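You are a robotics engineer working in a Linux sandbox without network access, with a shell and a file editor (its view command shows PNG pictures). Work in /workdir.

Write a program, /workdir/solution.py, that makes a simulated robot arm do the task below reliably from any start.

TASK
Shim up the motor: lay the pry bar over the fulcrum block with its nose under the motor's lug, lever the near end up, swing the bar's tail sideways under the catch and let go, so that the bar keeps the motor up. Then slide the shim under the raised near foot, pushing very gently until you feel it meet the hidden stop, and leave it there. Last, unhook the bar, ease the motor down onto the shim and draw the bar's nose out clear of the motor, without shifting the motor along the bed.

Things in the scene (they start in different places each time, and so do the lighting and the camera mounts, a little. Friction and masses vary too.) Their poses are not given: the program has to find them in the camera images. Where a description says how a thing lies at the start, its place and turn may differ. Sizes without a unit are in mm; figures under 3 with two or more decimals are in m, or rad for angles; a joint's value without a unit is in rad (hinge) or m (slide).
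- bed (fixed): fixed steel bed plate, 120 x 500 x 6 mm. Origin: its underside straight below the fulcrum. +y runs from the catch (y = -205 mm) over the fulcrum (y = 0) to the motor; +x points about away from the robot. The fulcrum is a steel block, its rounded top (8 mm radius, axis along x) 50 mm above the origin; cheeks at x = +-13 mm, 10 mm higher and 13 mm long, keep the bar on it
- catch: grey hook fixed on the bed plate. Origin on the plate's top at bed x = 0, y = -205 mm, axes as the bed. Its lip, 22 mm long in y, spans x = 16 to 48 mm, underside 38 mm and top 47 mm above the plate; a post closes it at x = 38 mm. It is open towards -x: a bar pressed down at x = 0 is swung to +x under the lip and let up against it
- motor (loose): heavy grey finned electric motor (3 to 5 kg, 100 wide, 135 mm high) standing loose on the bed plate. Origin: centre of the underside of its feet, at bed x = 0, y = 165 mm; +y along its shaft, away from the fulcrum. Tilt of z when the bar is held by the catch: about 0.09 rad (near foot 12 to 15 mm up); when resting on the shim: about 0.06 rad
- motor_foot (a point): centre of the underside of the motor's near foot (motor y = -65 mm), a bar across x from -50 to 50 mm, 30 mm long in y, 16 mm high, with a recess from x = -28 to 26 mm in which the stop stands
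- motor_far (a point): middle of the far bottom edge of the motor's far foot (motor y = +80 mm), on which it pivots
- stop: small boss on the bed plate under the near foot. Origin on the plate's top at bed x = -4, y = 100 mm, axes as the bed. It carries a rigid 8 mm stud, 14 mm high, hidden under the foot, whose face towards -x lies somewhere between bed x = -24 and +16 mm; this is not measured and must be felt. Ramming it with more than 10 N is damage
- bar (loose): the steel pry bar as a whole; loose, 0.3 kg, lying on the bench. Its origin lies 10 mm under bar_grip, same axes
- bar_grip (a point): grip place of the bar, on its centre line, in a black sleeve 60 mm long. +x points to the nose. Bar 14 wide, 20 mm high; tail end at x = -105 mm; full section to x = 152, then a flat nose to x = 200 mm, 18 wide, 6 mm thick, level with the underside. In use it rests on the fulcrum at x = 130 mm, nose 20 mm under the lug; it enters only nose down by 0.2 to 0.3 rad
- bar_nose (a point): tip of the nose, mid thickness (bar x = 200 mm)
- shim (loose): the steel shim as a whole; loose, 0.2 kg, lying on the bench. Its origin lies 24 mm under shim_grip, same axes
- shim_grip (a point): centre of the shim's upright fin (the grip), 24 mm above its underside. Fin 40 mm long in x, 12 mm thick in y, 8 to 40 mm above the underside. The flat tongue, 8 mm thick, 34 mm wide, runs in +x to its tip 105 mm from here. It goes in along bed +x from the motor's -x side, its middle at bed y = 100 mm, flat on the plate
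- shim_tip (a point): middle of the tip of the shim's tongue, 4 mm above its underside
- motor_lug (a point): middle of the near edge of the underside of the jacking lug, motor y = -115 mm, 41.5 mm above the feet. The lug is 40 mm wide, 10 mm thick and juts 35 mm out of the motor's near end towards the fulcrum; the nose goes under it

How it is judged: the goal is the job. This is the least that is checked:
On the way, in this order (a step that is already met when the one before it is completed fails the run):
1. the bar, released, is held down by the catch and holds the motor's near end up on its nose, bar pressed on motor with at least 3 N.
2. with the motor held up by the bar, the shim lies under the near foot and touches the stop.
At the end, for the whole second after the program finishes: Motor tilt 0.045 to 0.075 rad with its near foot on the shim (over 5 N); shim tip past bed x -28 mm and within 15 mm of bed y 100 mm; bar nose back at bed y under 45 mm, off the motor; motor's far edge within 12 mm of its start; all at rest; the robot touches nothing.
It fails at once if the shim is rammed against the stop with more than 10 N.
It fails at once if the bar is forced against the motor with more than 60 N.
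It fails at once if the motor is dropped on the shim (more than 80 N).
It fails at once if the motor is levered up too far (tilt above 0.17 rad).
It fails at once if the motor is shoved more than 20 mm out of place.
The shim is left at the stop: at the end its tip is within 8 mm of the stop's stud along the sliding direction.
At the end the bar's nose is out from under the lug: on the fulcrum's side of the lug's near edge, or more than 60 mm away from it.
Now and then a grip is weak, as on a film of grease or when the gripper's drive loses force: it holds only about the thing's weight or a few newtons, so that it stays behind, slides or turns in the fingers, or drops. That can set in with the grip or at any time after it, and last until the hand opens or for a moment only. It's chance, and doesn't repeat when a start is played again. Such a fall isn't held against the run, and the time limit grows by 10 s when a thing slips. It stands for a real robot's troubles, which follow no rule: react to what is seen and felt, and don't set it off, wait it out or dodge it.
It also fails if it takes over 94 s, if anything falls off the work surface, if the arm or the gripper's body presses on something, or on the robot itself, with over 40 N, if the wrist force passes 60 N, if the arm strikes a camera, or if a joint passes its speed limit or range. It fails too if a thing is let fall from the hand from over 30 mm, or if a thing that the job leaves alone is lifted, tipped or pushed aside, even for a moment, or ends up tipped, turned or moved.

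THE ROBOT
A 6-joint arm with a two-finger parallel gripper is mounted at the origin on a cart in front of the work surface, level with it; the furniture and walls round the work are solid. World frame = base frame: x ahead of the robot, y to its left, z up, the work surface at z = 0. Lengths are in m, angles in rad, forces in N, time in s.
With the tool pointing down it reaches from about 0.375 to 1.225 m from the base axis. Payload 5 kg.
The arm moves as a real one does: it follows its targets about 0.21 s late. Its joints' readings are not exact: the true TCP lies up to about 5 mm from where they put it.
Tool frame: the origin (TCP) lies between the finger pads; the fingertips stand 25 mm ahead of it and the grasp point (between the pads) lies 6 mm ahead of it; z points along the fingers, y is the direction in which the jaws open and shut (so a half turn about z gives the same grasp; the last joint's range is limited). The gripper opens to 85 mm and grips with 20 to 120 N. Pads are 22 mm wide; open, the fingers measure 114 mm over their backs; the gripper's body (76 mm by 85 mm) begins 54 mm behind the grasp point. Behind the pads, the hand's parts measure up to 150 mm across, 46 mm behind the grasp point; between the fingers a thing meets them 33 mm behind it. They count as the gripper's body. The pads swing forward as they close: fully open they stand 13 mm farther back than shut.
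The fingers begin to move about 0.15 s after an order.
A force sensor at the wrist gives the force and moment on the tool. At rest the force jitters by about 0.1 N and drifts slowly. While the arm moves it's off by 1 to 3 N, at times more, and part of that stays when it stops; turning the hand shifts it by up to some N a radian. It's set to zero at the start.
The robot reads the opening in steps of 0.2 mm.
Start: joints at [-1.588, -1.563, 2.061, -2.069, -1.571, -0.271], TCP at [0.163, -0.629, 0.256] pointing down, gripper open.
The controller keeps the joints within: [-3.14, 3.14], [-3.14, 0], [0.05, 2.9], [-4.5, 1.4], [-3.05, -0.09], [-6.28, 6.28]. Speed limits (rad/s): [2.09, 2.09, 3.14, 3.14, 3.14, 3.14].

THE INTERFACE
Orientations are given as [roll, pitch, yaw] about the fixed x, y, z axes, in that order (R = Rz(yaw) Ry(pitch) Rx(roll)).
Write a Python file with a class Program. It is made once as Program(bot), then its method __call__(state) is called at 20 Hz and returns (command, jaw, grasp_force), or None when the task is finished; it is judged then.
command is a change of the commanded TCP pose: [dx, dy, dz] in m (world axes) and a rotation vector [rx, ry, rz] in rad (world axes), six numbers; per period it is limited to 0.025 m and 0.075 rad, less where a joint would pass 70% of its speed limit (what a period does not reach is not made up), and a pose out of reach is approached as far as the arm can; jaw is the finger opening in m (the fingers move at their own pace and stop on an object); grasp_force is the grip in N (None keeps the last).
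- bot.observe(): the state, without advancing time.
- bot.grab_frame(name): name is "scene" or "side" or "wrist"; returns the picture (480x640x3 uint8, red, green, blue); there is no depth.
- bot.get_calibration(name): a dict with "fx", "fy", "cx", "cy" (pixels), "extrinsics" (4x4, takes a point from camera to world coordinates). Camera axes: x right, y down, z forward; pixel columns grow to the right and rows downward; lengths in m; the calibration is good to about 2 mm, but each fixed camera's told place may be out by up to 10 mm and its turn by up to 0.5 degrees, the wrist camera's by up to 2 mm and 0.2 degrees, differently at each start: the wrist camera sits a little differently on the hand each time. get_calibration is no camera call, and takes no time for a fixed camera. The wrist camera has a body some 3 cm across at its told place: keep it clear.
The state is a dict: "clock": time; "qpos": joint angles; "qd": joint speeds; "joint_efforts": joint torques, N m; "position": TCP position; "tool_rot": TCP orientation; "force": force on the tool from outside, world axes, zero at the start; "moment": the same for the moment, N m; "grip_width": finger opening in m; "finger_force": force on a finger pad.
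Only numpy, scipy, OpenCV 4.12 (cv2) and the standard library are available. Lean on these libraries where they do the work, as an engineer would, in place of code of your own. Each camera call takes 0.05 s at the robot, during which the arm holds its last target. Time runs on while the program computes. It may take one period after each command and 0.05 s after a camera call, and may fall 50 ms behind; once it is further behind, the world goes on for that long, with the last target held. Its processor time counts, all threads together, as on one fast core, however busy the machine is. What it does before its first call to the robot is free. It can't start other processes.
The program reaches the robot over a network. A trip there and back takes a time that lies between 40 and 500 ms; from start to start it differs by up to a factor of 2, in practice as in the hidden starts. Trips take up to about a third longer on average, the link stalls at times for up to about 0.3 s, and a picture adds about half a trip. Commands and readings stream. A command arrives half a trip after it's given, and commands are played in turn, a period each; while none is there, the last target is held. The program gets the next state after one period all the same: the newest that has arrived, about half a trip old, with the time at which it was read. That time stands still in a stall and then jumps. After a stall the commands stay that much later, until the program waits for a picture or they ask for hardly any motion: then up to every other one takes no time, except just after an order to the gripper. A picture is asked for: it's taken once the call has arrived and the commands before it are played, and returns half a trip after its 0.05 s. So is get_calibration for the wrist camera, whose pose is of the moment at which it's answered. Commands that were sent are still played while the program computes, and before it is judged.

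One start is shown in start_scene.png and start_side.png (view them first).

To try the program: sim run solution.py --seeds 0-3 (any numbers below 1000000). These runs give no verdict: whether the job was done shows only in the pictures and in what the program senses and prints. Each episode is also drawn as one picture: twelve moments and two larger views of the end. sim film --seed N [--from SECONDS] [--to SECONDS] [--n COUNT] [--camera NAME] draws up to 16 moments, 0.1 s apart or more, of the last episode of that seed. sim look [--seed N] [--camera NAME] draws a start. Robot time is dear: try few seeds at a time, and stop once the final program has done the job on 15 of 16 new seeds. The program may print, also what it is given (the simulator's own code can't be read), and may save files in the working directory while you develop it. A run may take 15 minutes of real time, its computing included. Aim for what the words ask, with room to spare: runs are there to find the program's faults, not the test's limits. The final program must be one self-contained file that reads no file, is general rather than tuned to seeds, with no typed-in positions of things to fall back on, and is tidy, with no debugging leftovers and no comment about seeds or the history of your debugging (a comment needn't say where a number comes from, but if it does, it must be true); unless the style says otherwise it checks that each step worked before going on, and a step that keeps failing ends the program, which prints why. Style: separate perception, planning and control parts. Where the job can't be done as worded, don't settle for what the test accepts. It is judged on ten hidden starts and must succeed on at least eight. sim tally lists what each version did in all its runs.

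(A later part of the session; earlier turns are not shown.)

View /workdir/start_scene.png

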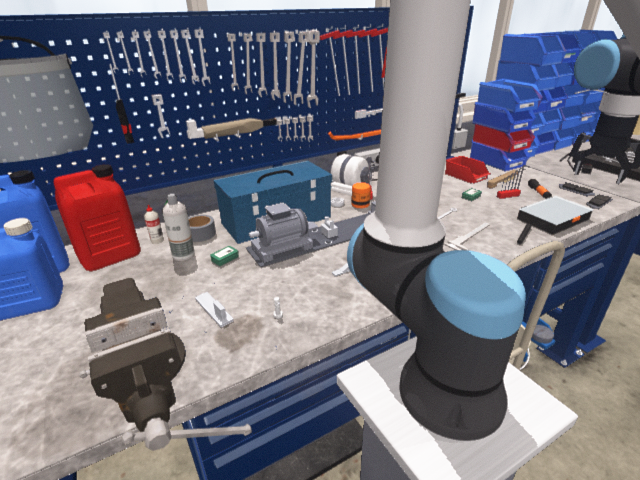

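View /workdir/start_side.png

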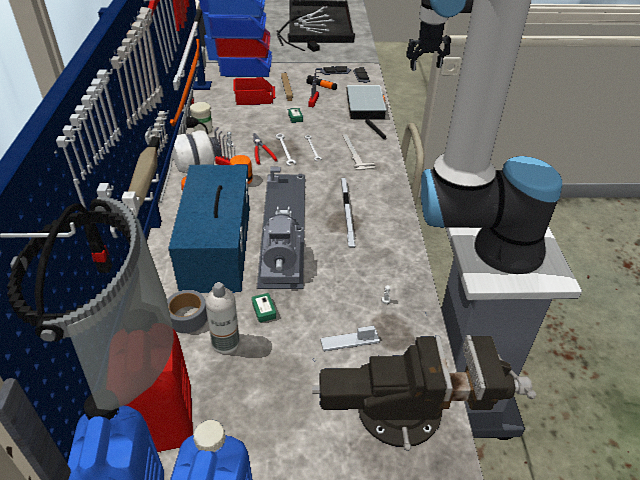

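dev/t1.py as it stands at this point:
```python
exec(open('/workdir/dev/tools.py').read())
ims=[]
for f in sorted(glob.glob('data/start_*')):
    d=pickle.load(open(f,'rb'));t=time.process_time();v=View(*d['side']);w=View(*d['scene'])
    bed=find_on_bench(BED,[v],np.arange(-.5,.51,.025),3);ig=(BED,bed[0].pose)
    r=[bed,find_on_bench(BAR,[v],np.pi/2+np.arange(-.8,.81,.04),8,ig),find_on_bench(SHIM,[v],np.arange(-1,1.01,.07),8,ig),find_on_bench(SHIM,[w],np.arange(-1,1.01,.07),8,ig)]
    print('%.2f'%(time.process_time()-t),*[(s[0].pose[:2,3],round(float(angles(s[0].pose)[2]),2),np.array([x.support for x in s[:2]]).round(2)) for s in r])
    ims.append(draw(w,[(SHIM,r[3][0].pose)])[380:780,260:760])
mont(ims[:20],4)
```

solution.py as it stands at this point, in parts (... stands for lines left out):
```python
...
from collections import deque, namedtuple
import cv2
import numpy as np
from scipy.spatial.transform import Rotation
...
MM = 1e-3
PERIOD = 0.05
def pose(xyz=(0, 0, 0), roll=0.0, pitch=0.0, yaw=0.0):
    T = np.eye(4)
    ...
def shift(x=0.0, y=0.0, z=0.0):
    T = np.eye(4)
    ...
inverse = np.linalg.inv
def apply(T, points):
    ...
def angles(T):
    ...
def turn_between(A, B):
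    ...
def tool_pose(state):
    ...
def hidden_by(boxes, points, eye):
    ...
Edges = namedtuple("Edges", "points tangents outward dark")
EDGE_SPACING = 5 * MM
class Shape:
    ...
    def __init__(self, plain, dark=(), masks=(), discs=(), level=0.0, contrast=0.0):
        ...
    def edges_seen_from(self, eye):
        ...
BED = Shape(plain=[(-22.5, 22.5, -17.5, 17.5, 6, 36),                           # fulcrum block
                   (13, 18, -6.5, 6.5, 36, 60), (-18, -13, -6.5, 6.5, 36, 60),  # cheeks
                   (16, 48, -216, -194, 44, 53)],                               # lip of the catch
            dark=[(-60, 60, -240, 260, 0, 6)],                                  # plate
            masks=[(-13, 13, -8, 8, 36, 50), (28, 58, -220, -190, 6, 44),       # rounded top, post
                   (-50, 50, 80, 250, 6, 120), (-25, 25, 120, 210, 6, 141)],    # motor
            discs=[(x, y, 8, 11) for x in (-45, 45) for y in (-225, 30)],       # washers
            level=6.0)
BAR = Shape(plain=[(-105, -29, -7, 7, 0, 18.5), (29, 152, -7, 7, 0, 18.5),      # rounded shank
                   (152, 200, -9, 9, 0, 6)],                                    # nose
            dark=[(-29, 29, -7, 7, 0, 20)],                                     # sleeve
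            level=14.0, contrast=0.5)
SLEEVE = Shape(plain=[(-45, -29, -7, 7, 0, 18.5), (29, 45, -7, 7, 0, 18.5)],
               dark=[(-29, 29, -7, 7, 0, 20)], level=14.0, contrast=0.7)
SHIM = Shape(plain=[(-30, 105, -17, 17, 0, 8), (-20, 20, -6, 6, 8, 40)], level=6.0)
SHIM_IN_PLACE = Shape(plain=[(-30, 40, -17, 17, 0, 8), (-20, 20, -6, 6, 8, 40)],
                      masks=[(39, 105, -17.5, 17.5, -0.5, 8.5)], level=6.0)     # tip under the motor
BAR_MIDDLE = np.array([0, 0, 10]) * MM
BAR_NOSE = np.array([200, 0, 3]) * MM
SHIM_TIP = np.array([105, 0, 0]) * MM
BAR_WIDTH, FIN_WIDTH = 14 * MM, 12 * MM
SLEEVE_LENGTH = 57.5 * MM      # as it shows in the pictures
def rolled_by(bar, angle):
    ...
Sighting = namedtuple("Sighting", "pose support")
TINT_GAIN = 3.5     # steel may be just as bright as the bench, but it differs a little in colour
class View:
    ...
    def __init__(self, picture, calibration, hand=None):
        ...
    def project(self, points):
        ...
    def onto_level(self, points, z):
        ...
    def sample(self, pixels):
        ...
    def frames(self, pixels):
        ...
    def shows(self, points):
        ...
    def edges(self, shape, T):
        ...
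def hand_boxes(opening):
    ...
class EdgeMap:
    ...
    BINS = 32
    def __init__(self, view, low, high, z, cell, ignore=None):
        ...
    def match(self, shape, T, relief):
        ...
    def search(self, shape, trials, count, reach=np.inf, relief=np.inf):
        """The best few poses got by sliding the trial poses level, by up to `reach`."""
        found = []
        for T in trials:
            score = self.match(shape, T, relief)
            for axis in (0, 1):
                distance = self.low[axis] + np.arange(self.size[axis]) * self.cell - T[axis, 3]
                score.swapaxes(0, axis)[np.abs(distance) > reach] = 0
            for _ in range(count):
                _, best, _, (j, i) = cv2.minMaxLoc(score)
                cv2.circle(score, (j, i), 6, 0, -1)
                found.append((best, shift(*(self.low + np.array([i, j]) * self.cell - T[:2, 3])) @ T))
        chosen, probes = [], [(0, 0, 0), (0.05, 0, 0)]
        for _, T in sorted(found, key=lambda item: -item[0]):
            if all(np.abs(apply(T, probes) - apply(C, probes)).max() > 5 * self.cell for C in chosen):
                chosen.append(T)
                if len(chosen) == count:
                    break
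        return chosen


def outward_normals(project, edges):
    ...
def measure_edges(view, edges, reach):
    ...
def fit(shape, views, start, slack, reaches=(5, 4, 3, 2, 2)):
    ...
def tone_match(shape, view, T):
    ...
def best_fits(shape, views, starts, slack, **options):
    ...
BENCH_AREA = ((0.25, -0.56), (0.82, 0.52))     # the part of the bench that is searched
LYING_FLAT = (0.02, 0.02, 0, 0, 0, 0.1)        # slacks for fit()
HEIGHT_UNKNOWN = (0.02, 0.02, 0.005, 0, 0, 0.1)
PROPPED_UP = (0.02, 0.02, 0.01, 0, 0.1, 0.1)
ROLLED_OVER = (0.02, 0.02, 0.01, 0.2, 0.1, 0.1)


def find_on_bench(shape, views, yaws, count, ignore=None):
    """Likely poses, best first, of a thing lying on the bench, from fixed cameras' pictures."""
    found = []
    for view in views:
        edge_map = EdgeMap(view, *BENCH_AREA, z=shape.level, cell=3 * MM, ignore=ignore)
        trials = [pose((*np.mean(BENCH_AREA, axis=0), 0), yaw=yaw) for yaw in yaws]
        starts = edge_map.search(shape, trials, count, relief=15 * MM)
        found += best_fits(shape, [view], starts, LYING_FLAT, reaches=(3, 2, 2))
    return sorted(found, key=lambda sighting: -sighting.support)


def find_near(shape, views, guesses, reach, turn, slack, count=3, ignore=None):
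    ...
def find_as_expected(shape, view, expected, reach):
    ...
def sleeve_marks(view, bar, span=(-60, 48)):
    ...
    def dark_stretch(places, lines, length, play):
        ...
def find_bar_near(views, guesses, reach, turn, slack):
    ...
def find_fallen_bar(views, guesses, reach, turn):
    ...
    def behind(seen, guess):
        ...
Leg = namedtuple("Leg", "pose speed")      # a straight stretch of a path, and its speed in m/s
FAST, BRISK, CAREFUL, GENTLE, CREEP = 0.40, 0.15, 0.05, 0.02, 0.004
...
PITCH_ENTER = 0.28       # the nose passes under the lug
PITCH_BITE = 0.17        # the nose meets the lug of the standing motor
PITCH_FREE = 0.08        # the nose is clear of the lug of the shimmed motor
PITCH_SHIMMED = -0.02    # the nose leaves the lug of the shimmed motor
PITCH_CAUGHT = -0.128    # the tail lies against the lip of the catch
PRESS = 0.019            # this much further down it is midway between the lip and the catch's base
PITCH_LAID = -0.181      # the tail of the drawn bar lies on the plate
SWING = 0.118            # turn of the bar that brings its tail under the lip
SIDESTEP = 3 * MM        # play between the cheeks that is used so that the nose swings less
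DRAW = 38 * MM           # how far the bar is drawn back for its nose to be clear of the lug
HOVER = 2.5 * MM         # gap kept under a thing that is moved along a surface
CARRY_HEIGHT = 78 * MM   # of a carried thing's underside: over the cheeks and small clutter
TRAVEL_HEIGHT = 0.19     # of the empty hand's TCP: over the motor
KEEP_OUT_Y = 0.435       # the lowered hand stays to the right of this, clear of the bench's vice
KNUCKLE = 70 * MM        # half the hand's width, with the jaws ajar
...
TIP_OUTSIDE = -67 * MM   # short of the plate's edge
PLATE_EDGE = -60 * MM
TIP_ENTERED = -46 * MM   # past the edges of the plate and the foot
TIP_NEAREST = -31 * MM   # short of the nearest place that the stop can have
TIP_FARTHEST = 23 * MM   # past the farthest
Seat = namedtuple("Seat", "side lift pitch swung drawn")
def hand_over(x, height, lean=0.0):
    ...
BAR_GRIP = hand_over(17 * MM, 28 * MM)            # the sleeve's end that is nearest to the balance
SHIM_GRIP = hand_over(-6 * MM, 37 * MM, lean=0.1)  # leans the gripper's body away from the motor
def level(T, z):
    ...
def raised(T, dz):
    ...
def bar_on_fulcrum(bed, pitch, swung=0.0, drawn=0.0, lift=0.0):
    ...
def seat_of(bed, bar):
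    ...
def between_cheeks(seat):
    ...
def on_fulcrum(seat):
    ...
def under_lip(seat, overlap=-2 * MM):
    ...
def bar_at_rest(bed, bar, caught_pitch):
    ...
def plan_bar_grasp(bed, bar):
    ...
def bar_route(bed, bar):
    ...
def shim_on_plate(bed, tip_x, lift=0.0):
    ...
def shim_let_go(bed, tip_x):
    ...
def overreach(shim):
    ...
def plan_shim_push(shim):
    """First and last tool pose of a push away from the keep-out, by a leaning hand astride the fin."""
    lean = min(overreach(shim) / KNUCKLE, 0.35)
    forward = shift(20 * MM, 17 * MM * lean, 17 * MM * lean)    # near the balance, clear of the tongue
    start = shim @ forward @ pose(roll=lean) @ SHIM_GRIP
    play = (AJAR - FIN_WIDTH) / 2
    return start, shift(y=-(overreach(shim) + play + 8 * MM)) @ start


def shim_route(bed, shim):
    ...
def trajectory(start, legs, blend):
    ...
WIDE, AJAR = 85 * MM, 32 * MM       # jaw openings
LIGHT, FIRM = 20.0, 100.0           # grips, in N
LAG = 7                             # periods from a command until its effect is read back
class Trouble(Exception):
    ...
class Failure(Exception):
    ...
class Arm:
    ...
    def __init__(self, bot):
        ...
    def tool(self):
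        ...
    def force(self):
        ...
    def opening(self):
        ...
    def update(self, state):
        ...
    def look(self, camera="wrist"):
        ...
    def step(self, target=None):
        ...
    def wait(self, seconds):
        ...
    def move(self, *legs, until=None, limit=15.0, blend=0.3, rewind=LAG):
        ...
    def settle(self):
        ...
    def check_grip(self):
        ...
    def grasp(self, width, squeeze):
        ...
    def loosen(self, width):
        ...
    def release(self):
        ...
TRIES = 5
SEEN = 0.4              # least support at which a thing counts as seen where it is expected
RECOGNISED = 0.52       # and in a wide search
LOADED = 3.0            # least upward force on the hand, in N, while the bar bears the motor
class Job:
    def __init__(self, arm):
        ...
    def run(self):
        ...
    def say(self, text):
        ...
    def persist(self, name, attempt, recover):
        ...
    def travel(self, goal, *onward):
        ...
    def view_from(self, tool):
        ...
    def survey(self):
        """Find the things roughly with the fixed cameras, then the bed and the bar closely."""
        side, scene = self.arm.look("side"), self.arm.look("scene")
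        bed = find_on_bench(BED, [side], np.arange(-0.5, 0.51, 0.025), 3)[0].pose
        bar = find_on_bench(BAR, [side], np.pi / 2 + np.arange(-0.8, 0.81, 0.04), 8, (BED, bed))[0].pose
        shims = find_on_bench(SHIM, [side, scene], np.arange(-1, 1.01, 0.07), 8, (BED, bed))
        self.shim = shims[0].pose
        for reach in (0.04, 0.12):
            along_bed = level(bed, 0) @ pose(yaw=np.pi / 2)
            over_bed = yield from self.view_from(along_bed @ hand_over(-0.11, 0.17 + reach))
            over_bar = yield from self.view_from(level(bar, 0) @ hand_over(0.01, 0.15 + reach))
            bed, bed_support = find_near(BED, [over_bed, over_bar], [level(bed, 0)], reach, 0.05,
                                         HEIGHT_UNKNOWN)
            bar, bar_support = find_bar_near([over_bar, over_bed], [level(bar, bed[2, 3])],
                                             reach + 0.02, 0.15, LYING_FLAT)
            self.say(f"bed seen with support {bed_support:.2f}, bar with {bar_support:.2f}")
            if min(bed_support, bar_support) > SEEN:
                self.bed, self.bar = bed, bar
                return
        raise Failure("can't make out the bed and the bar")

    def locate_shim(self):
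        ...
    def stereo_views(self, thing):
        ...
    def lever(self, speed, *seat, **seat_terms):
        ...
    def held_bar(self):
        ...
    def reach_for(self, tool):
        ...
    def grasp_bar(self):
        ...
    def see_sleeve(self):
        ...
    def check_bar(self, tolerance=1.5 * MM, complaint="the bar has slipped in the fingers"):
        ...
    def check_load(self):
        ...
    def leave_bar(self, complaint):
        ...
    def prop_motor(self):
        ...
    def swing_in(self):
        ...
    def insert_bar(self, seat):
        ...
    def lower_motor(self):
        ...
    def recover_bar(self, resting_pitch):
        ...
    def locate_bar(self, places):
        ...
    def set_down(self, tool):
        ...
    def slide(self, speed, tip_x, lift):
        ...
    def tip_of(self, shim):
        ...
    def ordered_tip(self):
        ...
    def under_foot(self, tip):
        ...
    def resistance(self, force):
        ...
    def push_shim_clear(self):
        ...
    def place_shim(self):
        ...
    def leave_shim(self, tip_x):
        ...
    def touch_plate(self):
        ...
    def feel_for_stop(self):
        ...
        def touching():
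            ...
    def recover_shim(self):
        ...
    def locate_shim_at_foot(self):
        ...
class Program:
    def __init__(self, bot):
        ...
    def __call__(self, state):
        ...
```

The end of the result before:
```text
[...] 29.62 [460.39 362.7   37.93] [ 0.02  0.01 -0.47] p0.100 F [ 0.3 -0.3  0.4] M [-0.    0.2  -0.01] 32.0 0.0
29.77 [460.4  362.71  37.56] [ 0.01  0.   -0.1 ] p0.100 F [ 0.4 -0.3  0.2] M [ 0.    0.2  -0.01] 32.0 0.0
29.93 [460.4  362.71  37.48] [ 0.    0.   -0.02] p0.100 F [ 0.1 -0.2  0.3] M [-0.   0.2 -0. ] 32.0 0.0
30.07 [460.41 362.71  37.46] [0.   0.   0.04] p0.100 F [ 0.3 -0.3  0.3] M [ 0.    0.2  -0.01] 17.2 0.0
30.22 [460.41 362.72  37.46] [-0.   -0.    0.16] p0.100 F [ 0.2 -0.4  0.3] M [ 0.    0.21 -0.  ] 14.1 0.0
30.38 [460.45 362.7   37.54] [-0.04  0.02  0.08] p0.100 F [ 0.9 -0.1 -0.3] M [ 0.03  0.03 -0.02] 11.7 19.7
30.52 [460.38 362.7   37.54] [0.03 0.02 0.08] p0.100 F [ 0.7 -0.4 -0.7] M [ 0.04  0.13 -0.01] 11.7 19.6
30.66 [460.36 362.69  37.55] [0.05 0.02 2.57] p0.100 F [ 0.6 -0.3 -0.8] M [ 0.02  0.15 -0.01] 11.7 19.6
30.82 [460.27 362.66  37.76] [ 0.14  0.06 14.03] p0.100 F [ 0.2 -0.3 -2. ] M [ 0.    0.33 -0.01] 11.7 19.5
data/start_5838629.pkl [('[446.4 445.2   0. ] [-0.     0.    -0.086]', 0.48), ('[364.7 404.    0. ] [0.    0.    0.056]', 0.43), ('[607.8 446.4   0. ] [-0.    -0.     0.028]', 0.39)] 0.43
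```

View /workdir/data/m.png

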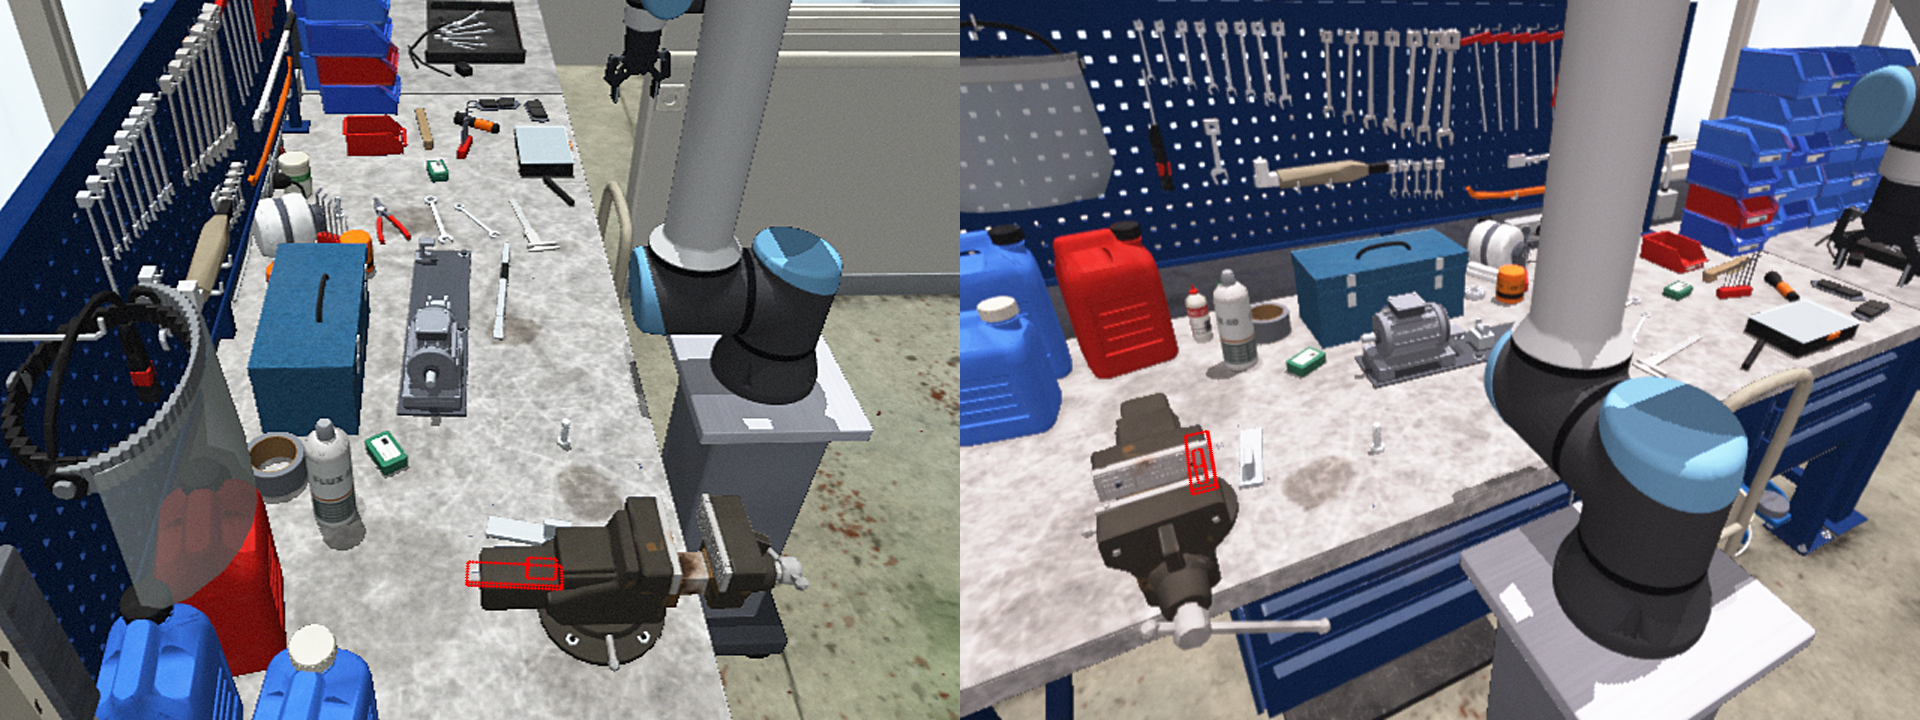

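```bash
cd /workdir && python3 - <<'E'
exec(open('/workdir/dev/ed.py').read())
ed('c_plan','play + 8 * MM','play + 14 * MM')
ed('b_perc','''    found = []
    for view in views:
        edge_map = EdgeMap(view, *BENCH''','''    found = []
    reach = np.ptp(BENCH_AREA, axis=0).max() / 2 - 0.11     # room for the thing itself at either end
    for view in views:
        edge_map = EdgeMap(view, *BENCH''','count, relief=15 * MM)','count, reach, relief=15 * MM)')
exec(open('dev/t3.py').read());R=[]
for f in sorted(glob.glob('data/start_*')):
    d=pickle.load(open(f,'rb'));v=View(*d['side']);w=View(*d['scene'])
    bed=find_on_bench(BED,[v],np.arange(-.5,.51,.025),3)[0].pose
    b=find_on_bench(BAR,[v],np.pi/2+np.arange(-.8,.81,.04),8,(BED,bed))[0]
    s=find_on_bench(SHIM,[v,w],np.arange(-1,1.01,.07),8,(BED,bed))
    other=next(x for x in s if np.linalg.norm((x.pose-s[0].pose)[:2,3])>.04)
    print(f[-11:-4],bed[:2,3],(inverse(bed)@b.pose)[:2,3],s[0].pose[:2,3],round(s[0].support,2),round(other.support,2))
    R.append((v,w,bed,s[0].pose))
H=Shape([(-15,15,-70,70,-80,-40),(-11,11,-30,30,-40,25)])
A=sorted(R,key=lambda r:-apply(r[2],[.09,-.11,0])@[1,.6,0])[:4];B=sorted(R,key=lambda r:r[3][1,3]+.3*r[3][0,3])[:4]
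ims=[draw(v,[(H,bar_on_fulcrum(bed,-.147,1)@BAR_GRIP)],3)[380:860,600:1080] for v,w,bed,s in A]
ims+=[draw(w,[(H,bar_on_fulcrum(bed,-.147,1)@BAR_GRIP)],3)[400:880,740:1220] for v,w,bed,s in A]
ims+=[draw(w,[(H,s@SHIM_GRIP)],4)[940:1420,740:1220] for v,w,bed,s in B]
mont(ims,4)
E
```

View /workdir/data/m.png

```text
5623885 [ 0.613 -0.152] [-0.18  -0.031] [0.507 0.296] 0.9 0.46
5628638 [ 0.6   -0.132] [-0.134 -0.066] [0.415 0.363] 0.83 0.48
5632427 [ 0.586 -0.127] [-0.126 -0.113] [0.467 0.28 ] 0.88 0.56
5634088 [ 0.565 -0.079] [-0.15 -0.13] [0.512 0.327] 0.83 0.56
5636844 [ 0.621 -0.06 ] [-0.104 -0.13 ] [0.445 0.247] 0.88 0.54
5640703 [ 0.575 -0.127] [-0.146 -0.125] [0.448 0.249] 0.87 0.5
5666235 [ 0.601 -0.082] [-0.18  -0.142] [0.457 0.355] 0.89 0.55
5683491 [ 0.627 -0.103] [-0.156 -0.134] [0.418 0.239] 0.77 0.56
5693900 [ 0.616 -0.136] [-0.148 -0.052] [0.516 0.286] 0.89 0.46
5695481 [ 0.622 -0.171] [-0.153 -0.071] [0.468 0.265] 0.7 0.52
5703658 [ 0.592 -0.106] [-0.145 -0.122] [0.505 0.241] 0.93 0.5
5718856 [ 0.615 -0.042] [-0.112 -0.204] [0.481 0.277] 0.88 0.48
5746704 [ 0.616 -0.099] [-0.131 -0.1  ] [0.452 0.229] 0.82 0.52
5750486 [ 0.618 -0.076] [-0.205 -0.147] [0.444 0.274] 0.61 0.48
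5771461 [ 0.621 -0.117] [-0.127 -0.068] [0.412 0.306] 0.89 0.5
5790281 [ 0.591 -0.111] [-0.199 -0.145] [0.489 0.356] 0.77 0.45
5805577 [ 0.614 -0.033] [-0.229 -0.156] [0.511 0.298] 0.91 0.47
5808956 [ 0.625 -0.069] [-0.209 -0.141] [0.425 0.298] 0.87 0.46
5814892 [ 0.611 -0.129] [-0.144 -0.127] [0.445 0.239] 0.76 0.48
5838629 [ 0.587 -0.14 ] [-0.129 -0.151] [0.327 0.345] 0.51 0.49
5843696 [ 0.615 -0.07 ] [-0.153 -0.142] [0.506 0.275] 0.89 0.42
5867434 [ 0.615 -0.116] [-0.139 -0.081] [0.466 0.344] 0.76 0.57
5893129 [ 0.577 -0.107] [-0.111 -0.203] [0.427 0.244] 0.88 0.49
5899470 [ 0.612 -0.067] [-0.147 -0.132] [0.501 0.246] 0.87 0.52
5902511 [ 0.595 -0.076] [-0.148 -0.164] [0.415 0.248] 0.9 0.45
5914479 [ 0.605 -0.081] [-0.126 -0.156] [0.47  0.319] 0.67 0.46
5933598 [ 0.618 -0.1  ] [-0.191 -0.127] [0.462 0.308] 0.84 0.49
5951131 [ 0.592 -0.111] [-0.129 -0.139] [0.453 0.339] 0.9 0.51
5951586 [ 0.643 -0.1  ] [-0.151 -0.125] [0.503 0.344] 0.9 0.61
5964695 [ 0.617 -0.178] [-0.125 -0.104] [0.506 0.296] 0.9 0.47
```

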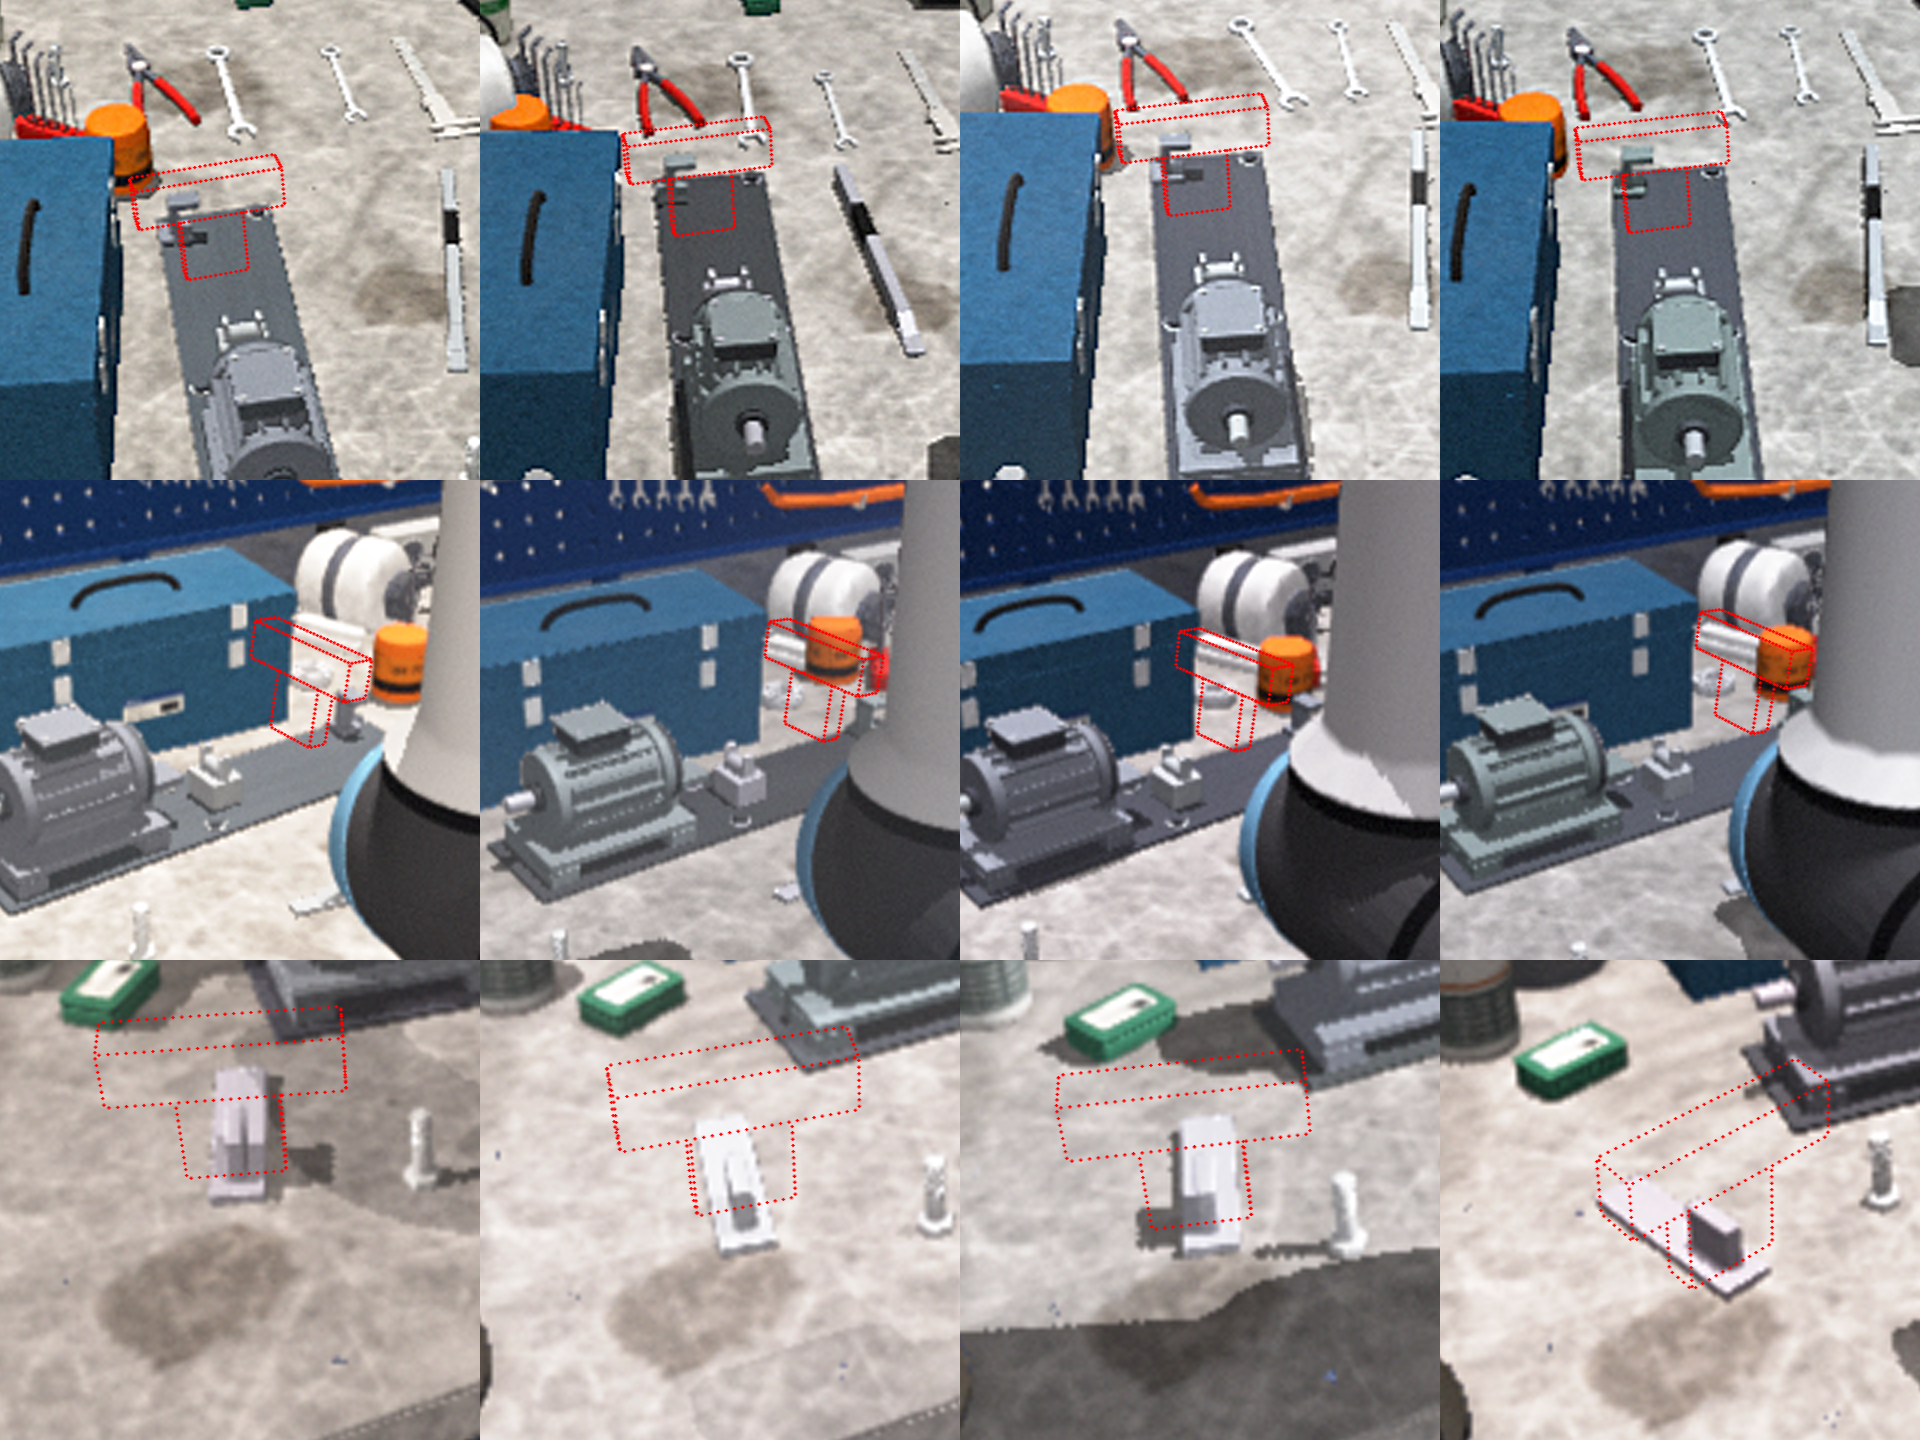

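```bash
cd /workdir && python3 - <<'E'
exec(open('dev/t3.py').read())
d=pickle.load(open('data/start_5838629.pkl','rb'));v=View(*d['side']);w=View(*d['scene']);ims=[]
for u in (v,w):
    for x in find_on_bench(SHIM,[u],np.arange(-1,1.01,.07),8): print(fmt(x.pose),round(x.support,2),round(tone_match(SHIM,u,x.pose),2))
    r=find_near(SHIM,[u],[pose((.45,.375,0),yaw=-.07)],.02,.1,LYING_FLAT);print('true',fmt(r.pose),r.support,tone_match(SHIM,u,r.pose))
    c=(u.project(r.pose[:3,3])*6).astype(int);ims.append(draw(u,[(SHIM,r.pose)],6)[c[1]-300:c[1]+200,c[0]-350:c[0]+250])
mont(ims,2)
E
```

View /workdir/data/m.png

```text
[580.2  98.8   0. ] [-0.    0.   -0.04] 0.66 1.0
[568.7 102.   -0. ] [-0.    -0.    -0.075] 0.56 0.81
[326.8 345.4  -0. ] [-0.    -0.    -0.083] 0.51 1.0
[414.8 365.7   0. ] [-0.    -0.    -0.054] 0.49 0.88
[354.5 342.8  -0. ] [-0.    -0.    -0.078] 0.45 1.0
[442.7 374.6  -0. ] [ 0.    -0.    -0.064] 0.41 1.0
[461.  372.2   0. ] [ 0.    -0.    -0.062] 0.38 1.0
[ 633.4 -432.7   -0. ] [ 0.     0.    -0.836] 0.35 0.69
true [437.8 373.6  -0. ] [-0.    -0.    -0.238] 0.6190650324844054 1.0
[572.9 104.8  -0. ] [ 0.    -0.    -0.067] 0.6 0.94
[ 546.3 -129.1   -0. ] [ 0.    0.   -0.87] 0.42 0.69
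[ 477.8 -215.3    0. ] [ 0.  -0.  -0.1] 0.36 0.94
[ 555.7 -160.9    0. ] [ 0.    -0.    -0.687] 0.26 0.44
[ 291.2 -173.3   -0. ] [ 0.     0.    -0.803] 0.16 0.38
[ 540.2 -147.3    0. ] [ 0.    -0.    -0.705] 0.07 0.12
[ 523.8 -132.8   -0. ] [ 0.     0.    -0.744] 0.0 0.0
[ 509.4 -120.    -0. ] [ 0.    -0.    -0.745] 0.0 0.0
true [421.7 378.8  -0. ] [ 0.     0.    -0.225] 0.6988133271092293 1.0
```

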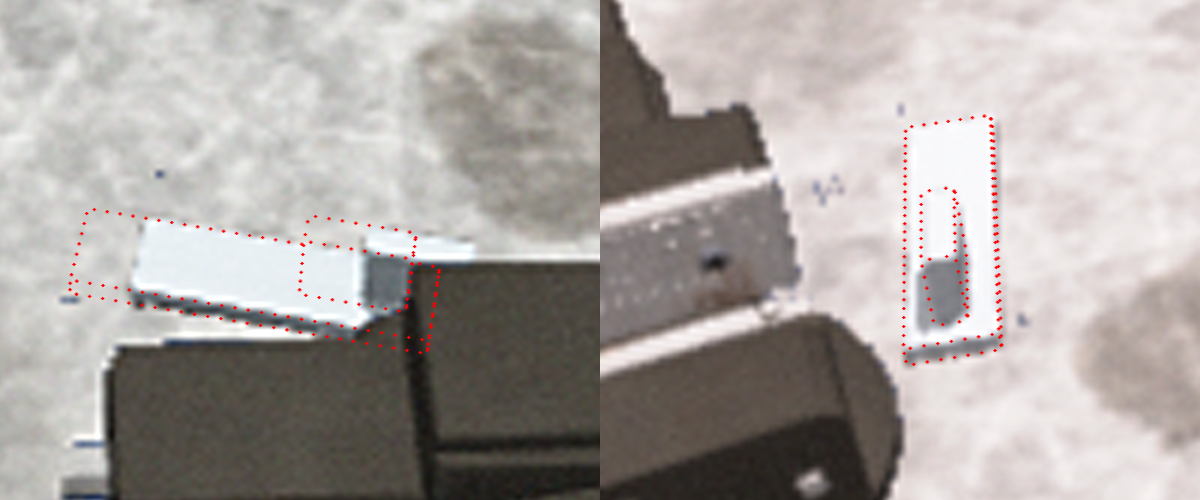

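```bash
cd /workdir && python3 - <<'E'
exec(open('dev/t3.py').read())
for n in (8,16,24,32):
    out=[];T=0
    for f in sorted(glob.glob('data/start_*')):
        d=pickle.load(open(f,'rb'));v=View(*d['side']);w=View(*d['scene'])
        bed=find_on_bench(BED,[v],np.arange(-.5,.51,.025),3)[0].pose
        t=time.process_time();s=find_on_bench(SHIM,[v,w],np.arange(-1,1.01,.07),n,(BED,bed));T+=time.process_time()-t
        other=next(x for x in s if np.linalg.norm((x.pose-s[0].pose)[:2,3])>.06)
        out.append(s[0].support-other.support)
        if '5838629' in f: print(fmt(s[0].pose),s[0].support)
    print(n,T/30,np.sort(out)[:6])
E
```

```text
[326.8 345.4  -0. ] [-0.    -0.    -0.083] 0.5069105133862395
8 0.34673185419999986 [0.015 0.128 0.181 0.192 0.202 0.205]
[326.8 345.4  -0. ] [-0.    -0.    -0.083] 0.5069105133862395
16 0.33278010529999996 [0.015 0.181 0.192 0.202 0.205 0.245]
[326.8 345.4  -0. ] [-0.    -0.    -0.083] 0.5069105133862395
24 0.46964455643333497 [0.015 0.124 0.181 0.192 0.202 0.245]
[326.8 345.4  -0. ] [-0.    -0.    -0.083] 0.5069105133862395
32 0.49869050609999993 [0.015 0.124 0.177 0.192 0.202 0.204]
```

```bash
cd /workdir && python3 - <<'E'
exec(open('dev/t3.py').read())
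d=pickle.load(open('data/start_5838629.pkl','rb'));v=View(*d['side']);w=View(*d['scene'])
bed=find_on_bench(BED,[v],np.arange(-.5,.51,.025),3)[0].pose
m=EdgeMap(w,*BENCH_AREA,z=SHIM.level,cell=.003,ignore=(BED,bed));ims=[]
i,j=((np.array([.422,.379])-m.low)/.003).astype(int)
for c in (np.mean(BENCH_AREA,axis=0),(.535,.25),(.42,.38)):
  for yaw in (-.3,-.23,-.16):
    s=m.match(SHIM,pose((*c,0),yaw=yaw),.015);print(c,yaw,s[i-4:i+5,j-4:j+5].max(),s.max())
T=m.search(SHIM,[pose((.535,-.02,0),yaw=y) for y in np.arange(-1,1.01,.07)],32,.43,.015);print(np.array([t[:2,3] for t in T]).T)
cv2.imwrite('data/m.png',cv2.resize((np.max(m.either,axis=0).reshape(m.size)*4).astype(np.uint8),None,fx=3,fy=3))
E
```

View /workdir/data/m.png

```text
[ 0.535 -0.02 ] -0.3 33.330433 37.573914
[ 0.535 -0.02 ] -0.23 36.00885 36.19469
[ 0.535 -0.02 ] -0.16 35.125 35.125
(0.535, 0.25) -0.3 34.846775 36.137096
(0.535, 0.25) -0.23 36.726315 36.726315
(0.535, 0.25) -0.16 35.41129 35.41129
(0.42, 0.38) -0.3 34.741936 36.39516
(0.42, 0.38) -0.23 38.314518 38.314518
(0.42, 0.38) -0.16 37.846775 37.846775
[[ 0.289  0.289  0.343  0.364  0.409  0.304  0.277  0.307  0.337  0.427  0.358  0.376  0.382  0.325  0.376  0.406  0.394  0.406  0.388  0.289  0.334  0.466  0.268
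   0.421  0.286  0.31   0.418  0.49   0.343  0.427  0.334  0.322]
 [-0.173 -0.05   0.409  0.403 -0.263 -0.188 -0.158 -0.059 -0.059  0.403 -0.062 -0.065  0.4   -0.203 -0.308 -0.065 -0.275  0.403 -0.338 -0.107 -0.221  0.406 -0.05
  -0.248 -0.086 -0.122  0.373  0.409 -0.245 -0.278  0.391  0.409]]
```

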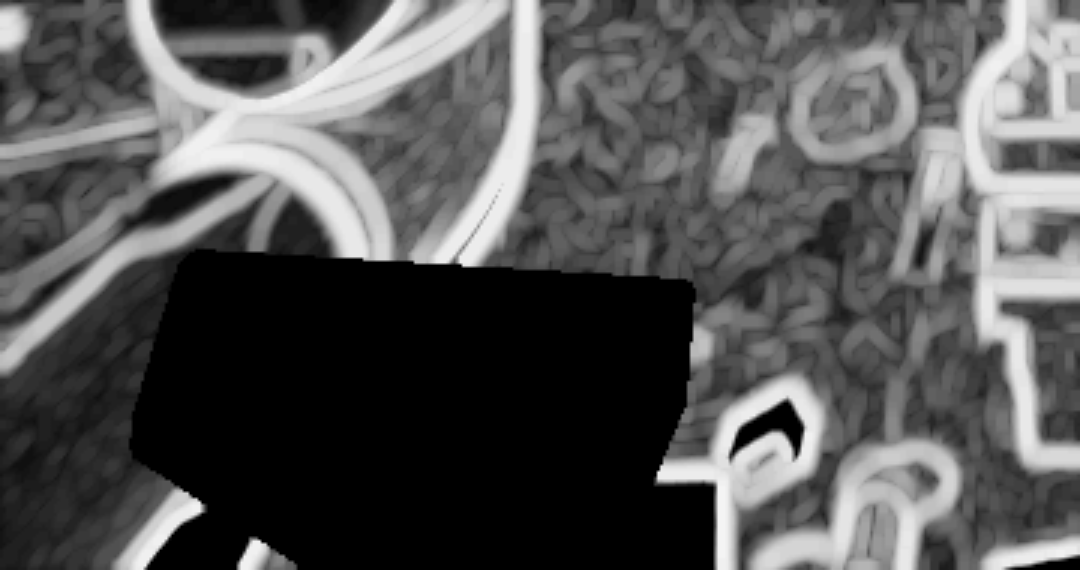

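```bash
cd /workdir && python3 - <<'E'
exec(open('/workdir/dev/ed.py').read())
ed('b_perc','def find_on_bench(shape, views, yaws, count, ignore=None):','def find_on_bench(shape, views, yaws, count, ignore=None, area=BENCH_AREA):',
'np.ptp(BENCH_AREA, axis=0).max() / 2 - 0.11  ','np.ptp(area, axis=0).max() / 2 - 0.11  ','EdgeMap(view, *BENCH_AREA,','EdgeMap(view, *area,','np.mean(BENCH_AREA, axis=0)','np.mean(area, axis=0)')
ed('e_job','''        shims = find_on_bench(SHIM, [side, scene], np.arange(-1, 1.01, 0.07), 8, (BED, bed))
''','''        motor_side = ((BENCH_AREA[0][0], min(bed[1, 3], 0)), BENCH_AREA[1])
        shims = find_on_bench(SHIM, [side, scene], np.arange(-1, 1.01, 0.07), 16, (BED, bed), motor_side)
''')
exec(open('dev/t3.py').read());out=[];T=0
for f in sorted(glob.glob('data/start_*'))+['5851103','5991406','5898154']:
    if 'start' in f: d=pickle.load(open(f,'rb'));v=View(*d['side']);w=View(*d['scene'])
    else: v,w=load(f)[1][:2]
    bed=find_on_bench(BED,[v],np.arange(-.5,.51,.025),3)[0].pose
    t=time.process_time();s=find_on_bench(SHIM,[v,w],np.arange(-1,1.01,.07),16,(BED,bed),((.25,bed[1,3]),BENCH_AREA[1]));T+=time.process_time()-t
    other=next(x for x in s if np.linalg.norm((x.pose-s[0].pose)[:2,3])>.06)
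    print(f[-11:-4],s[0].pose[:2,3],round(s[0].support,2),round(other.support,2))
print(T/33)
E
bash dev/inj "{}"
```

```text
5623885 [0.507 0.296] 0.9 0.5
5628638 [0.415 0.363] 0.81 0.55
5632427 [0.467 0.28 ] 0.88 0.55
5634088 [0.512 0.327] 0.85 0.51
5636844 [0.445 0.247] 0.88 0.46
5640703 [0.448 0.249] 0.87 0.5
5666235 [0.459 0.355] 0.88 0.49
5683491 [0.418 0.241] 0.86 0.5
5693900 [0.516 0.286] 0.89 0.48
5695481 [0.468 0.265] 0.71 0.54
5703658 [0.505 0.241] 0.93 0.59
5718856 [0.481 0.277] 0.88 0.57
5746704 [0.452 0.229] 0.8 0.51
5750486 [0.444 0.275] 0.6 0.46
5771461 [0.412 0.306] 0.88 0.52
5790281 [0.489 0.357] 0.73 0.49
5805577 [0.511 0.298] 0.91 0.51
5808956 [0.425 0.297] 0.87 0.51
5814892 [0.445 0.239] 0.75 0.52
5838629 [0.42  0.369] 0.52 0.51
5843696 [0.506 0.275] 0.88 0.42
5867434 [0.466 0.344] 0.76 0.57
5893129 [0.427 0.244] 0.88 0.52
5899470 [0.501 0.246] 0.88 0.5
5902511 [0.415 0.248] 0.85 0.46
5914479 [0.486 0.293] 0.74 0.54
5933598 [0.462 0.307] 0.85 0.5
5951131 [0.453 0.339] 0.9 0.5
5951586 [0.503 0.344] 0.91 0.56
5964695 [0.506 0.296] 0.9 0.53
585 [0.476 0.384] 0.82 0.52
599 [0.457 0.294] 0.88 0.52
589 [0.441 0.283] 0.91 0.52
0.38331544463636386
```

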